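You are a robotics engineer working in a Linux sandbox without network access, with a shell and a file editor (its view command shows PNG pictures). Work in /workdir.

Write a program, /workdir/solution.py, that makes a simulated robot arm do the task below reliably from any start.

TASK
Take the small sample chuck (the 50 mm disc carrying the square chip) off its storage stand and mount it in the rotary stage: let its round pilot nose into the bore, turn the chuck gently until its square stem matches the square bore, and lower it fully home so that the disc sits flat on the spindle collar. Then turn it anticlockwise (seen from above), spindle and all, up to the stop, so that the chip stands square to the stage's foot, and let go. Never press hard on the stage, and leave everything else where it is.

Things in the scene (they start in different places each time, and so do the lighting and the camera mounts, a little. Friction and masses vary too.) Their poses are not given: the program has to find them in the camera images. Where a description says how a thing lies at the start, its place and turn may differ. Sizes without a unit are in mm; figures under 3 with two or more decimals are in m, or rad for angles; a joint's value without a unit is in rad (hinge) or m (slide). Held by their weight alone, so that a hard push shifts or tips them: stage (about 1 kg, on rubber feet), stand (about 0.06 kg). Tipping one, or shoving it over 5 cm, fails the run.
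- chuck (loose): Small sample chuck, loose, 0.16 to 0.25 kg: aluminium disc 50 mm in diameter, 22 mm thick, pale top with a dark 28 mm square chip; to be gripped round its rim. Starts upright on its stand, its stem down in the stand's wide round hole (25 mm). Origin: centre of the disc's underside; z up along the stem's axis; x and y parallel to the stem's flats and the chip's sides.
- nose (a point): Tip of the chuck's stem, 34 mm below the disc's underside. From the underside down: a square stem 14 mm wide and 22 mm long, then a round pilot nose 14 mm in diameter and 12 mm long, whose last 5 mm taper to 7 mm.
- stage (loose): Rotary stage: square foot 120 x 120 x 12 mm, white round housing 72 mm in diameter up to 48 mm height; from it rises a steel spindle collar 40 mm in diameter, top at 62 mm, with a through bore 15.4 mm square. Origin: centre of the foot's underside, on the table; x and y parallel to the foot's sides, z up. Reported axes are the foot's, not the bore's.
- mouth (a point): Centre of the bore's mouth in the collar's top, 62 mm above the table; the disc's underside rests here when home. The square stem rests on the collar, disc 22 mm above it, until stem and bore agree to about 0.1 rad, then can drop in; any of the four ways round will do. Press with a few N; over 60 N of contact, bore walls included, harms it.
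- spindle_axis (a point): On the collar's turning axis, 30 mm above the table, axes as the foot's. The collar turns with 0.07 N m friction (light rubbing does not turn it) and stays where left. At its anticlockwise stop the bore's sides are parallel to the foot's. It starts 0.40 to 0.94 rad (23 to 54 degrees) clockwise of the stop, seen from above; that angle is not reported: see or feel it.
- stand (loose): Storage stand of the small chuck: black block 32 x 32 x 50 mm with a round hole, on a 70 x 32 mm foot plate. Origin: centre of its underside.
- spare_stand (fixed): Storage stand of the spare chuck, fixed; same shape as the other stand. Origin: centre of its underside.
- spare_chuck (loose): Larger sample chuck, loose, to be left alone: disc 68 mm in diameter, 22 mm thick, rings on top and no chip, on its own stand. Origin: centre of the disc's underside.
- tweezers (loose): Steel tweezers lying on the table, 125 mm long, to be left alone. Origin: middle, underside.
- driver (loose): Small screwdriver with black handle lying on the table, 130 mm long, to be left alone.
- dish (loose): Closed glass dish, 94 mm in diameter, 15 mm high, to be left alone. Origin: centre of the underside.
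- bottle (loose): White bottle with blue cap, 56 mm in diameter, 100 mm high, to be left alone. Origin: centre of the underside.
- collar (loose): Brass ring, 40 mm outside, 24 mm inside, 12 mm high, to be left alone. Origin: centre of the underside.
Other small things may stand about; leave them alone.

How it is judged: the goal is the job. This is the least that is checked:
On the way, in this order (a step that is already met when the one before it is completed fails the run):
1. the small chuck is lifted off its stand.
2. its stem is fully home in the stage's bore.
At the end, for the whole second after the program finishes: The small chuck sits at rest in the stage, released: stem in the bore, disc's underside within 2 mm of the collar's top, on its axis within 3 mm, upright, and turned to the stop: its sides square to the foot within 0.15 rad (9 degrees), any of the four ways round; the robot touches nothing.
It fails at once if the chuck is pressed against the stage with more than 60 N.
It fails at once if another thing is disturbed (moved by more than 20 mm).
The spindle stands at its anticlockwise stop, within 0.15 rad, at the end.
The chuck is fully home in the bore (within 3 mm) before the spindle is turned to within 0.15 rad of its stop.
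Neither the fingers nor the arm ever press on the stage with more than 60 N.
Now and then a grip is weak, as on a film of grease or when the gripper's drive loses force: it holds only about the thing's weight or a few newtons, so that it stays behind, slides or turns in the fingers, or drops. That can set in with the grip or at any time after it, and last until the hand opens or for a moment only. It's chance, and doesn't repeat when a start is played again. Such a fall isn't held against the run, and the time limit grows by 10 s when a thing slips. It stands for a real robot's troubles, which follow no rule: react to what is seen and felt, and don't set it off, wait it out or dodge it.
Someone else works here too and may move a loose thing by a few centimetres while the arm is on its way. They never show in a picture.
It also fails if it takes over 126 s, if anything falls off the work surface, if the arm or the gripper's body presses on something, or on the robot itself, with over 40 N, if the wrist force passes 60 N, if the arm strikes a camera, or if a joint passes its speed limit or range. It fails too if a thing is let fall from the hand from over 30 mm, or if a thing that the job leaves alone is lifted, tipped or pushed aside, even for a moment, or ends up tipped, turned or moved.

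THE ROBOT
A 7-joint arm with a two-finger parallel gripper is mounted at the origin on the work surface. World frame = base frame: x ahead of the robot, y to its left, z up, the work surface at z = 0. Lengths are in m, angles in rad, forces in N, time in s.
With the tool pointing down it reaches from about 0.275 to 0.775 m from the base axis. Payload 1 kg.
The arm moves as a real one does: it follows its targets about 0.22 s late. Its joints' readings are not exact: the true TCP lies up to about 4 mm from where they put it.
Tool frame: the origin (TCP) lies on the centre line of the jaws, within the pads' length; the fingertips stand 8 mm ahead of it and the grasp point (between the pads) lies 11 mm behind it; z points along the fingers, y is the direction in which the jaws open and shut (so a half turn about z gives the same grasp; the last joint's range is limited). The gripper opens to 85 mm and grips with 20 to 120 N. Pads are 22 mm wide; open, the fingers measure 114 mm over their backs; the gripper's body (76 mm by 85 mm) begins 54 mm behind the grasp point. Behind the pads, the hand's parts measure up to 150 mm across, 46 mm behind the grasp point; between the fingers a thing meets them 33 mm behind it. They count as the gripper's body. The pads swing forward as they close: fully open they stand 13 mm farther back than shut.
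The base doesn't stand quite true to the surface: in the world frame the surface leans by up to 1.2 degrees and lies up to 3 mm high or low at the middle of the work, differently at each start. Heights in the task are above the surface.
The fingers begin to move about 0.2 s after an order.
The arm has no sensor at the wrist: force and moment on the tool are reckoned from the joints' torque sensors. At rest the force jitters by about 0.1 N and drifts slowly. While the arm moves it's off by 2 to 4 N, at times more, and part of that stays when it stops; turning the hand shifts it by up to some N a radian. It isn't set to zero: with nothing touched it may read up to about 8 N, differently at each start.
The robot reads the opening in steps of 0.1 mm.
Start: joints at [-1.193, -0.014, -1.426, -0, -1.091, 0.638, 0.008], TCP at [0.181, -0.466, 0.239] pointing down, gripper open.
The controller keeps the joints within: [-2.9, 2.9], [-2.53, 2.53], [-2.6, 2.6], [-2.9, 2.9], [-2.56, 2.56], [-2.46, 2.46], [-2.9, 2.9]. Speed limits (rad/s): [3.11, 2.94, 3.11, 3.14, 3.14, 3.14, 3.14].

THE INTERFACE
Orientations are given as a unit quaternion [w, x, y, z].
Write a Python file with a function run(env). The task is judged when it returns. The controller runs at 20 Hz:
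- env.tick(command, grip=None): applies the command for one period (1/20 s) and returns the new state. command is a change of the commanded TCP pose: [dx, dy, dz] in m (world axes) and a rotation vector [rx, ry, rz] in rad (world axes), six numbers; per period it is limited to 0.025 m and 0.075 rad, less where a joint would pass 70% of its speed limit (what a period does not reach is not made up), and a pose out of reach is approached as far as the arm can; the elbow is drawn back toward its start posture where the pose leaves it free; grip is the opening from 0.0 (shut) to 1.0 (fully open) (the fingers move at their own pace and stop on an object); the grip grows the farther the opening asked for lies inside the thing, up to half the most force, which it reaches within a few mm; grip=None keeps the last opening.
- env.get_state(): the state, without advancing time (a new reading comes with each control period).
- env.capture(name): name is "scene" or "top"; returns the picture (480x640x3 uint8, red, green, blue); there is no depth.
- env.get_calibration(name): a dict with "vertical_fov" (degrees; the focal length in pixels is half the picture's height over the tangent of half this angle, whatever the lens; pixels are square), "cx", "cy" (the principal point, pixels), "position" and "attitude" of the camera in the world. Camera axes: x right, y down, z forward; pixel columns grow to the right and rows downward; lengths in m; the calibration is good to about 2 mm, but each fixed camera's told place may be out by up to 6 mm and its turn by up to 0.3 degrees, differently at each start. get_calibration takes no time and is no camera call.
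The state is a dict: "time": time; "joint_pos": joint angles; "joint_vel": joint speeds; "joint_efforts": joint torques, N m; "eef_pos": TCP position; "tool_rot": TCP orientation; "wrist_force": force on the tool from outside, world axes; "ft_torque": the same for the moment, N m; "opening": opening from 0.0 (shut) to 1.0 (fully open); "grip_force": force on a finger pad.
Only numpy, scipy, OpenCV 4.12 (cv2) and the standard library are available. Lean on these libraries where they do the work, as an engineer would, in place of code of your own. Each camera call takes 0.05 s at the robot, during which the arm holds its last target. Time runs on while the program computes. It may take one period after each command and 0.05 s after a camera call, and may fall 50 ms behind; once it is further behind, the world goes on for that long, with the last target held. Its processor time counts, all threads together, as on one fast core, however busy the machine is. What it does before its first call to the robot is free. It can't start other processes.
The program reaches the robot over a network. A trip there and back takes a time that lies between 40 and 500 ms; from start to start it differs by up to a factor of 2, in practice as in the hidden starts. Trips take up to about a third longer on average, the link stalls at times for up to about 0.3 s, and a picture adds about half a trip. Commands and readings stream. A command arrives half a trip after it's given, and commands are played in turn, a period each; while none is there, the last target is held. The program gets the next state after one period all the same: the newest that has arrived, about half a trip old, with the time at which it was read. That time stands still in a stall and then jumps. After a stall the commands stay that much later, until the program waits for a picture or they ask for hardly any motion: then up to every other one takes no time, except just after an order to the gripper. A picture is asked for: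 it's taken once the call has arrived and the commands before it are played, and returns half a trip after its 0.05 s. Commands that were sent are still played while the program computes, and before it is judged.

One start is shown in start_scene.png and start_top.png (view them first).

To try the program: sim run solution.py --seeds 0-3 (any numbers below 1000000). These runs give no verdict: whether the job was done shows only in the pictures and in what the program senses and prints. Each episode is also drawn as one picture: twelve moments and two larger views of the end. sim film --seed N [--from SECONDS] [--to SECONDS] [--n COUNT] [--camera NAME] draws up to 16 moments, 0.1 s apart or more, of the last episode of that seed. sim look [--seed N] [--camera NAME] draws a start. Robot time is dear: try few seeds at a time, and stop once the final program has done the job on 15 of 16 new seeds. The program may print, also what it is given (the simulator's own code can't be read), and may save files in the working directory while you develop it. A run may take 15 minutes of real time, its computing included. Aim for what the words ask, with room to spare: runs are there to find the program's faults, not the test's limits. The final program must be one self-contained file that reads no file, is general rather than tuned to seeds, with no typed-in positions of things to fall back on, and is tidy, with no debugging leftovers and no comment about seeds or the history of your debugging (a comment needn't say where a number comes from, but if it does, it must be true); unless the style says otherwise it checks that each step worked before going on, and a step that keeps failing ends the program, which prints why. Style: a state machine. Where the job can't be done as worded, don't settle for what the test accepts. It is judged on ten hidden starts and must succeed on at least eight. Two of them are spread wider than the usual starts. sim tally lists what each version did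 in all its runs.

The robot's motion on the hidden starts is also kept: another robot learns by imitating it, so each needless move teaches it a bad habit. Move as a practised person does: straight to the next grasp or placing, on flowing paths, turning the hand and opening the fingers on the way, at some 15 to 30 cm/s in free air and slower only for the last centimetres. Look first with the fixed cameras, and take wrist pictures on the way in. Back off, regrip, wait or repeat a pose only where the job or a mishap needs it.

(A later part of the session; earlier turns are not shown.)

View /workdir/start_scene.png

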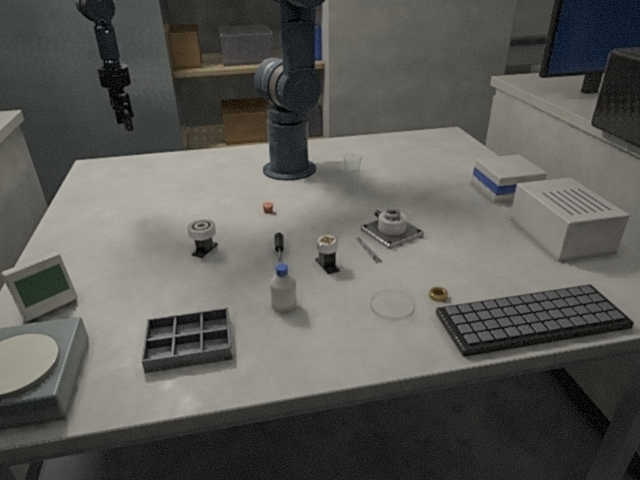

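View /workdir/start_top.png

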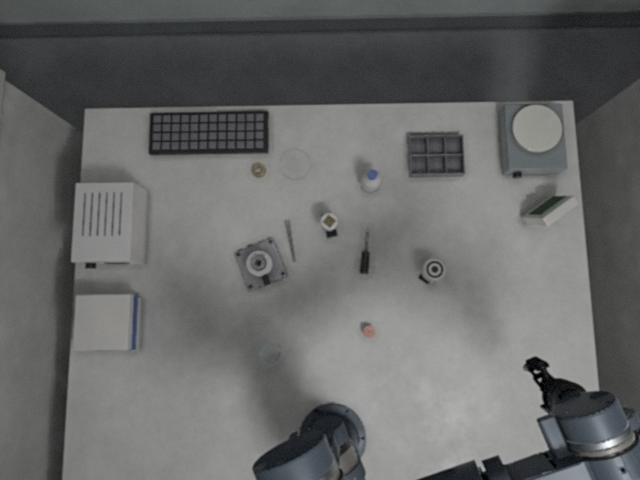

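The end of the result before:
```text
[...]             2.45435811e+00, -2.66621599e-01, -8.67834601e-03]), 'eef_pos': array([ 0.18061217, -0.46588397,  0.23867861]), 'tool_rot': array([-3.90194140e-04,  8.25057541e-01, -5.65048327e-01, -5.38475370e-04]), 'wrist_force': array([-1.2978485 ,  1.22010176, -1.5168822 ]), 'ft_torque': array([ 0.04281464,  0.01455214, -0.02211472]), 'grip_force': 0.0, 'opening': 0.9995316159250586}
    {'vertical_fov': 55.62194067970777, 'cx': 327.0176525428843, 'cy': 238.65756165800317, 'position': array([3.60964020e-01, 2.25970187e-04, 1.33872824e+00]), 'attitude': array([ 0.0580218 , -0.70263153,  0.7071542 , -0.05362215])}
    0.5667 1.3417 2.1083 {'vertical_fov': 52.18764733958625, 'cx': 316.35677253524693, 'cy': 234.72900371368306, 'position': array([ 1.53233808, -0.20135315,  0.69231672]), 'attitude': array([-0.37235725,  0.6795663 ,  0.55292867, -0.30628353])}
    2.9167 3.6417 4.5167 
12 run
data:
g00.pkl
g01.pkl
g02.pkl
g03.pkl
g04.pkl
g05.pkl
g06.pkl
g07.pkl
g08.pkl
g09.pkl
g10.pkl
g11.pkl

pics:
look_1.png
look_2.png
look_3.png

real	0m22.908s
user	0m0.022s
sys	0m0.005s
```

```bash
cd /workdir; cat > v1.py <<'E'
import cv2,pickle,numpy as np
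D=[pickle.load(open('data/g%02d.pkl'%k,'rb')) for k in range(12)]
for n,sl in(('top',(slice(110,370),slice(150,500))),('scene',(slice(140,400),slice(130,480)))):
    T=[cv2.resize(d[n][0][sl][:,:,::-1],None,fx=1.4,fy=1.4,interpolation=cv2.INTER_CUBIC) for d in D]
    cv2.imwrite(n+'_all.png',cv2.vconcat([cv2.hconcat(T[i*4:i*4+4]) for i in range(3)]))
d=D[0]
print(np.std(d['top'][0].astype(float)-d['top'][1],axis=(0,1))/1.414)
cv2.imwrite('z.png',cv2.vconcat([cv2.resize(np.mean(d[n],0).astype(np.uint8)[:,:,::-1],None,fx=2,fy=2) for n in('top','scene')]))
E
python3 v1.py
```

View /workdir/top_all.png

View /workdir/scene_all.png

View /workdir/z.png

```text
[1.77736673 1.77912652 1.77455103]
```

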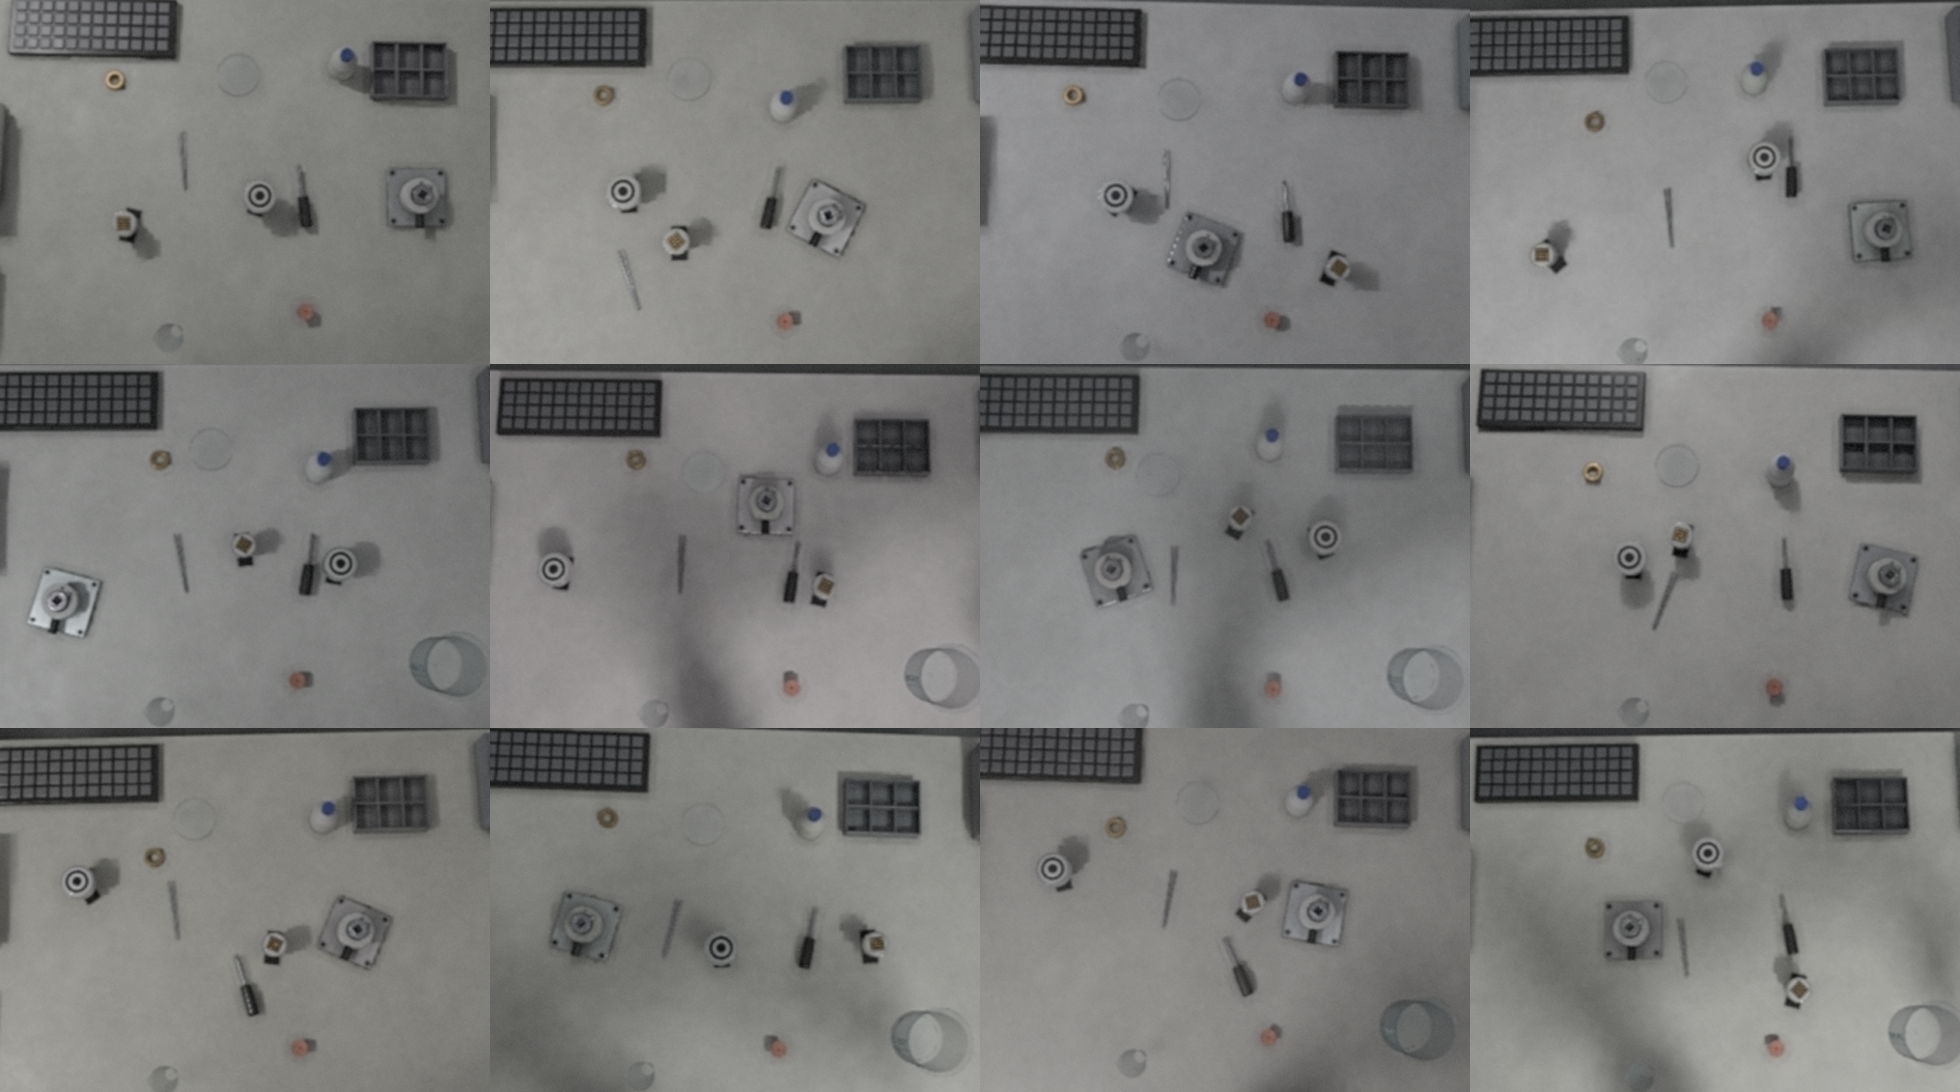

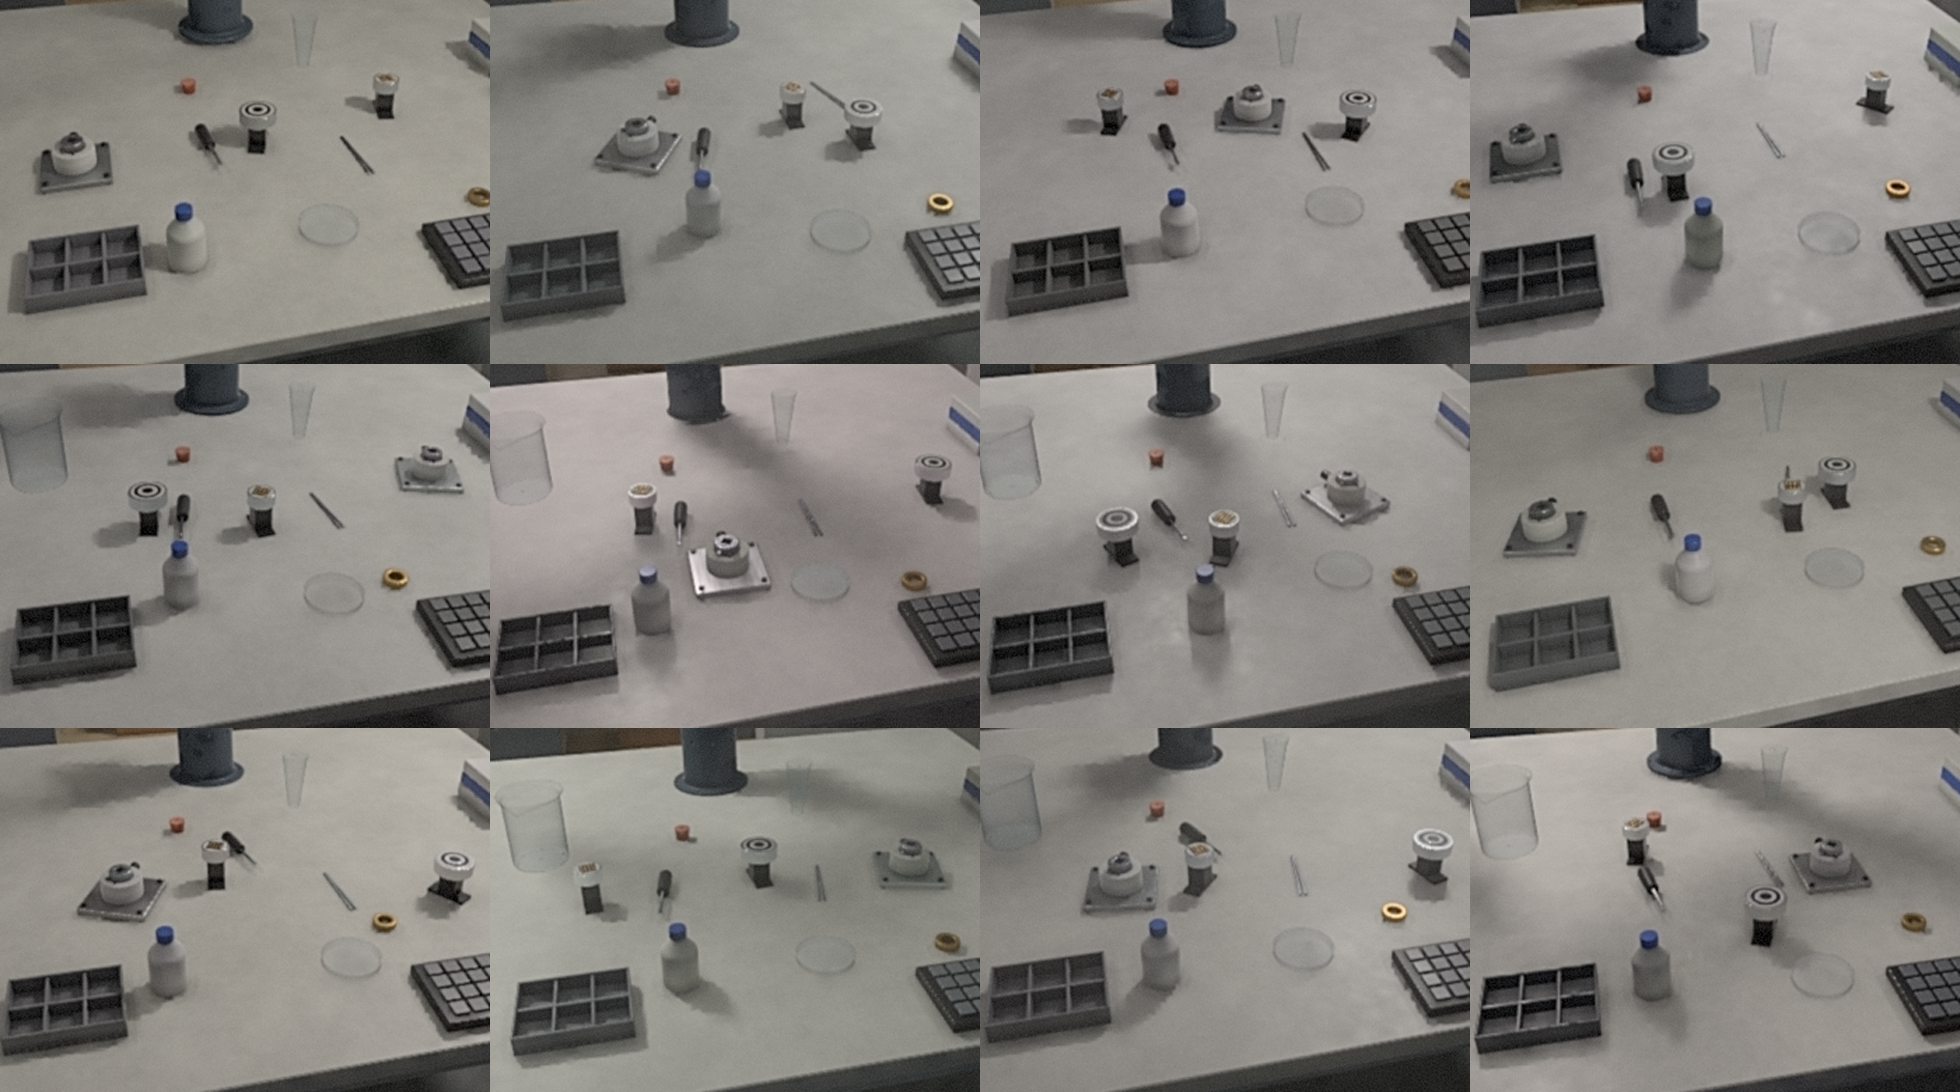

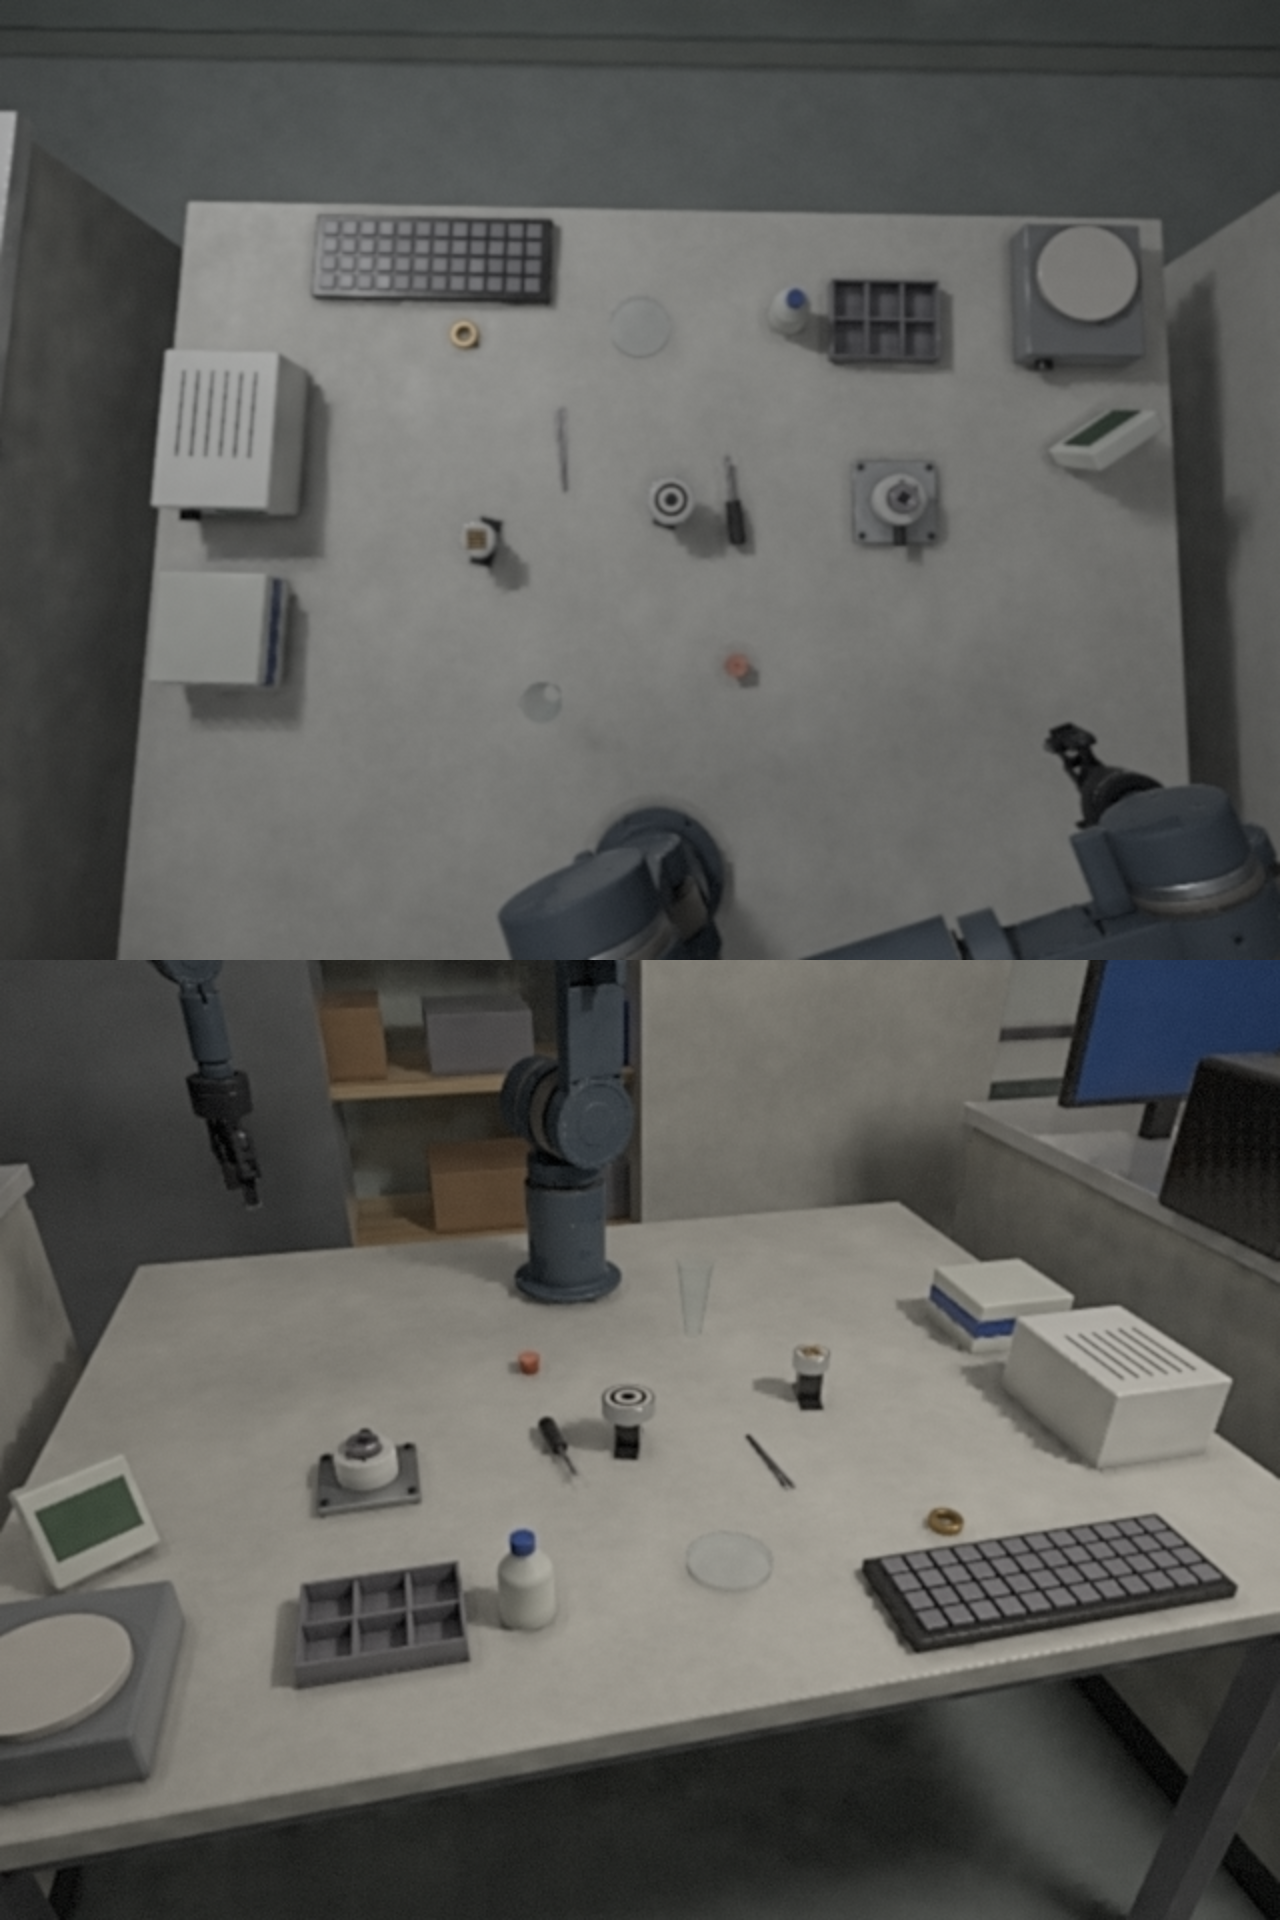

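```bash
cd /workdir; cat > dist.py <<'E'
import cv2,pickle,numpy as np
from scipy.optimize import least_squares
from scipy.ndimage import map_coordinates,gaussian_filter
D=[pickle.load(open('data/g%02d.pkl'%k,'rb')) for k in range(12)]
def chains(g):
    e=cv2.Canny(cv2.GaussianBlur(g,(0,0),1).astype(np.uint8),15,40)
    L=cv2.HoughLinesP(e,1,np.pi/720,60,minLineLength=110,maxLineGap=6)
    gs=gaussian_filter(g,0.8); out=[]
    for x0,y0,x1,y1 in L[:,0]:
        a=np.array([x0,y0],float);b=np.array([x1,y1],float);d=(b-a)/np.linalg.norm(b-a);n=np.array([-d[1],d[0]])
        def at(p):
            s=np.arange(-3,3.01,.25);q=p+s[:,None]*n
            v=np.gradient(map_coordinates(gs,[q[:,1],q[:,0]],order=3,prefilter=False,mode='nearest'))
            i=np.argmax(abs(v[2:-2]))+2;w=np.clip(abs(v)-.6*abs(v[i]),0,None)*(np.sign(v)==np.sign(v[i]))
            return p+n*(w@s)/w.sum(),v[i]
        m,v0=at((a+b)/2);P=[m]
        for sg in(1,-1):
            p=m;dd=d*sg;Q=[m]
            while True:
                q,v=at(p+dd*4)
                if v/v0<.4 or abs((q-p-dd*4)@n)>.6 or not(4<q[0]<635 and 4<q[1]<475):break
                P.append(q);Q.append(q);p=q
        P=np.array(P)
        if len(P)>55 and all(np.linalg.norm(P.mean(0)-o.mean(0))>12 for o in out):out.append(P)
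    return out
for n in('top','scene'):
  allc=[]
  for d in D:
    c=d[n+'_cal'];f=240/np.tan(np.radians(c['vertical_fov']/2));C=np.array([c['cx'],c['cy']])
    ch=chains(np.mean(d[n],(0,3)));allc+=ch
    def res(k,ch):
        R=[]
        for P in ch:
            x=(P-C)/f;u=x.copy()
            for _ in range(6):
                r2=(u**2).sum(1,keepdims=True);u=x/(1+k[0]*r2+(k[1]*r2*r2 if len(k)>1 else 0))
            u=u-u.mean(0);U,S,V=np.linalg.svd(u,full_matrices=False);v=V[1]*np.sign(V[1]@[1,.7]);R.append(u@v*f*np.linalg.norm(x-x.mean(0))/S[0])
        return np.concatenate(R)
    r=least_squares(res,[0.],args=(ch,),loss='cauchy',f_scale=.15);print(n,len(ch),r.x,np.median(abs(r.fun)),np.median(abs(res([0],ch))))
  for k0 in([0.],[0.,0.]):
    r=least_squares(res,k0,args=(allc,),loss='cauchy',f_scale=.15);print('ALL',r.x,np.median(abs(r.fun)))
E
python3 dist.py
cat > v2.py <<'E'
import cv2,pickle,numpy as np
D=[pickle.load(open('data/g%02d.pkl'%k,'rb')) for k in range(12)]
st=[(420,196),(828,215),(1203,248),(1885,230),(62,601),(766,502),(1113,570),(1888,577),(357,930),(583,924),(1317,911),(1631,928)]
ss=[(75,160),(638,140),(1252,108),(1523,148),(430,468),(728,560),(1346,490),(1545,525),(122,888),(909,860),(1120,880),(1830,860)]
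for n,S,o in(('top',st,(150,110)),('scene',ss,(130,140))):
  T=[]
  for d,(u,v) in zip(D,S):
    u=int(u%490/1.4+o[0]);v=int(v%364/1.4+o[1])
    T.append(cv2.resize(np.clip(np.mean(d[n],0)[v-30:v+30,u-30:u+30,::-1]*1.4,0,255).astype(np.uint8),None,fx=8,fy=8,interpolation=cv2.INTER_CUBIC))
  cv2.imwrite(n+'_all.png',cv2.vconcat([cv2.hconcat(T[i*4:i*4+4]) for i in range(3)]))
E
python3 v2.py
```

View /workdir/top_all.png

View /workdir/scene_all.png

```text
top 5 [0.00081661] 0.08944383156203668 0.0899656986414042
top 2 [0.00232828] 0.046763757364474065 0.04757533810663916
top 2 [0.00253782] 0.044780262771285814 0.04491485722802411
top 3 [-0.00215231] 0.08941148154213387 0.08661765118779075
top 4 [-0.000641] 0.05724511473934843 0.055674086028134194
top 1 [0.00339254] 0.03167916690107161 0.042106035357402996
top 3 [-0.00155439] 0.09225307529810069 0.08244236689695308
top 3 [-0.00235162] 0.0685102219634163 0.07694677750966188
top 2 [0.00216697] 0.03680349993677841 0.037672907368878336
top 5 [0.00051168] 0.08522357604516853 0.08578032273520406
top 3 [0.00138612] 0.04081651655909273 0.04180686700278867
top 4 [-0.00039111] 0.06109931176130796 0.06007546749584397
ALL [-0.00027045] 0.06376150545996848
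ALL [ 0.0040909  -0.00558969] 0.06132852517008679
scene 1 [0.00098369] 0.06496188482013232 0.05993232540989214
scene 1 [0.00314754] 0.08489902120813173 0.11135755455355331
scene 2 [0.0012268] 0.058382903767665514 0.061544691179388135
scene 2 [0.00205906] 0.08227116611516441 0.07813707304980186
scene 1 [-0.00013587] 0.08634944177575625 0.08689276738711135
scene 1 [0.00907718] 0.09722606108154004 0.170566590744294
scene 1 [0.00824741] 0.0642229530800597 0.1593470100629073
scene 1 [-0.00021708] 0.030816692351234513 0.0330192126059185
scene 2 [0.00055522] 0.07886405518923033 0.0791901063164829
scene 2 [-0.00211496] 0.07735701735870248 0.08833402943826194
scene 1 [0.00446311] 0.07830683752276614 0.09557297475971
scene 1 [-0.00083998] 0.0829111205246793 0.08889554839392852
ALL [0.00150917] 0.08150227706038748
ALL [ 0.00220626 -0.00123441] 0.08111342370281897
```

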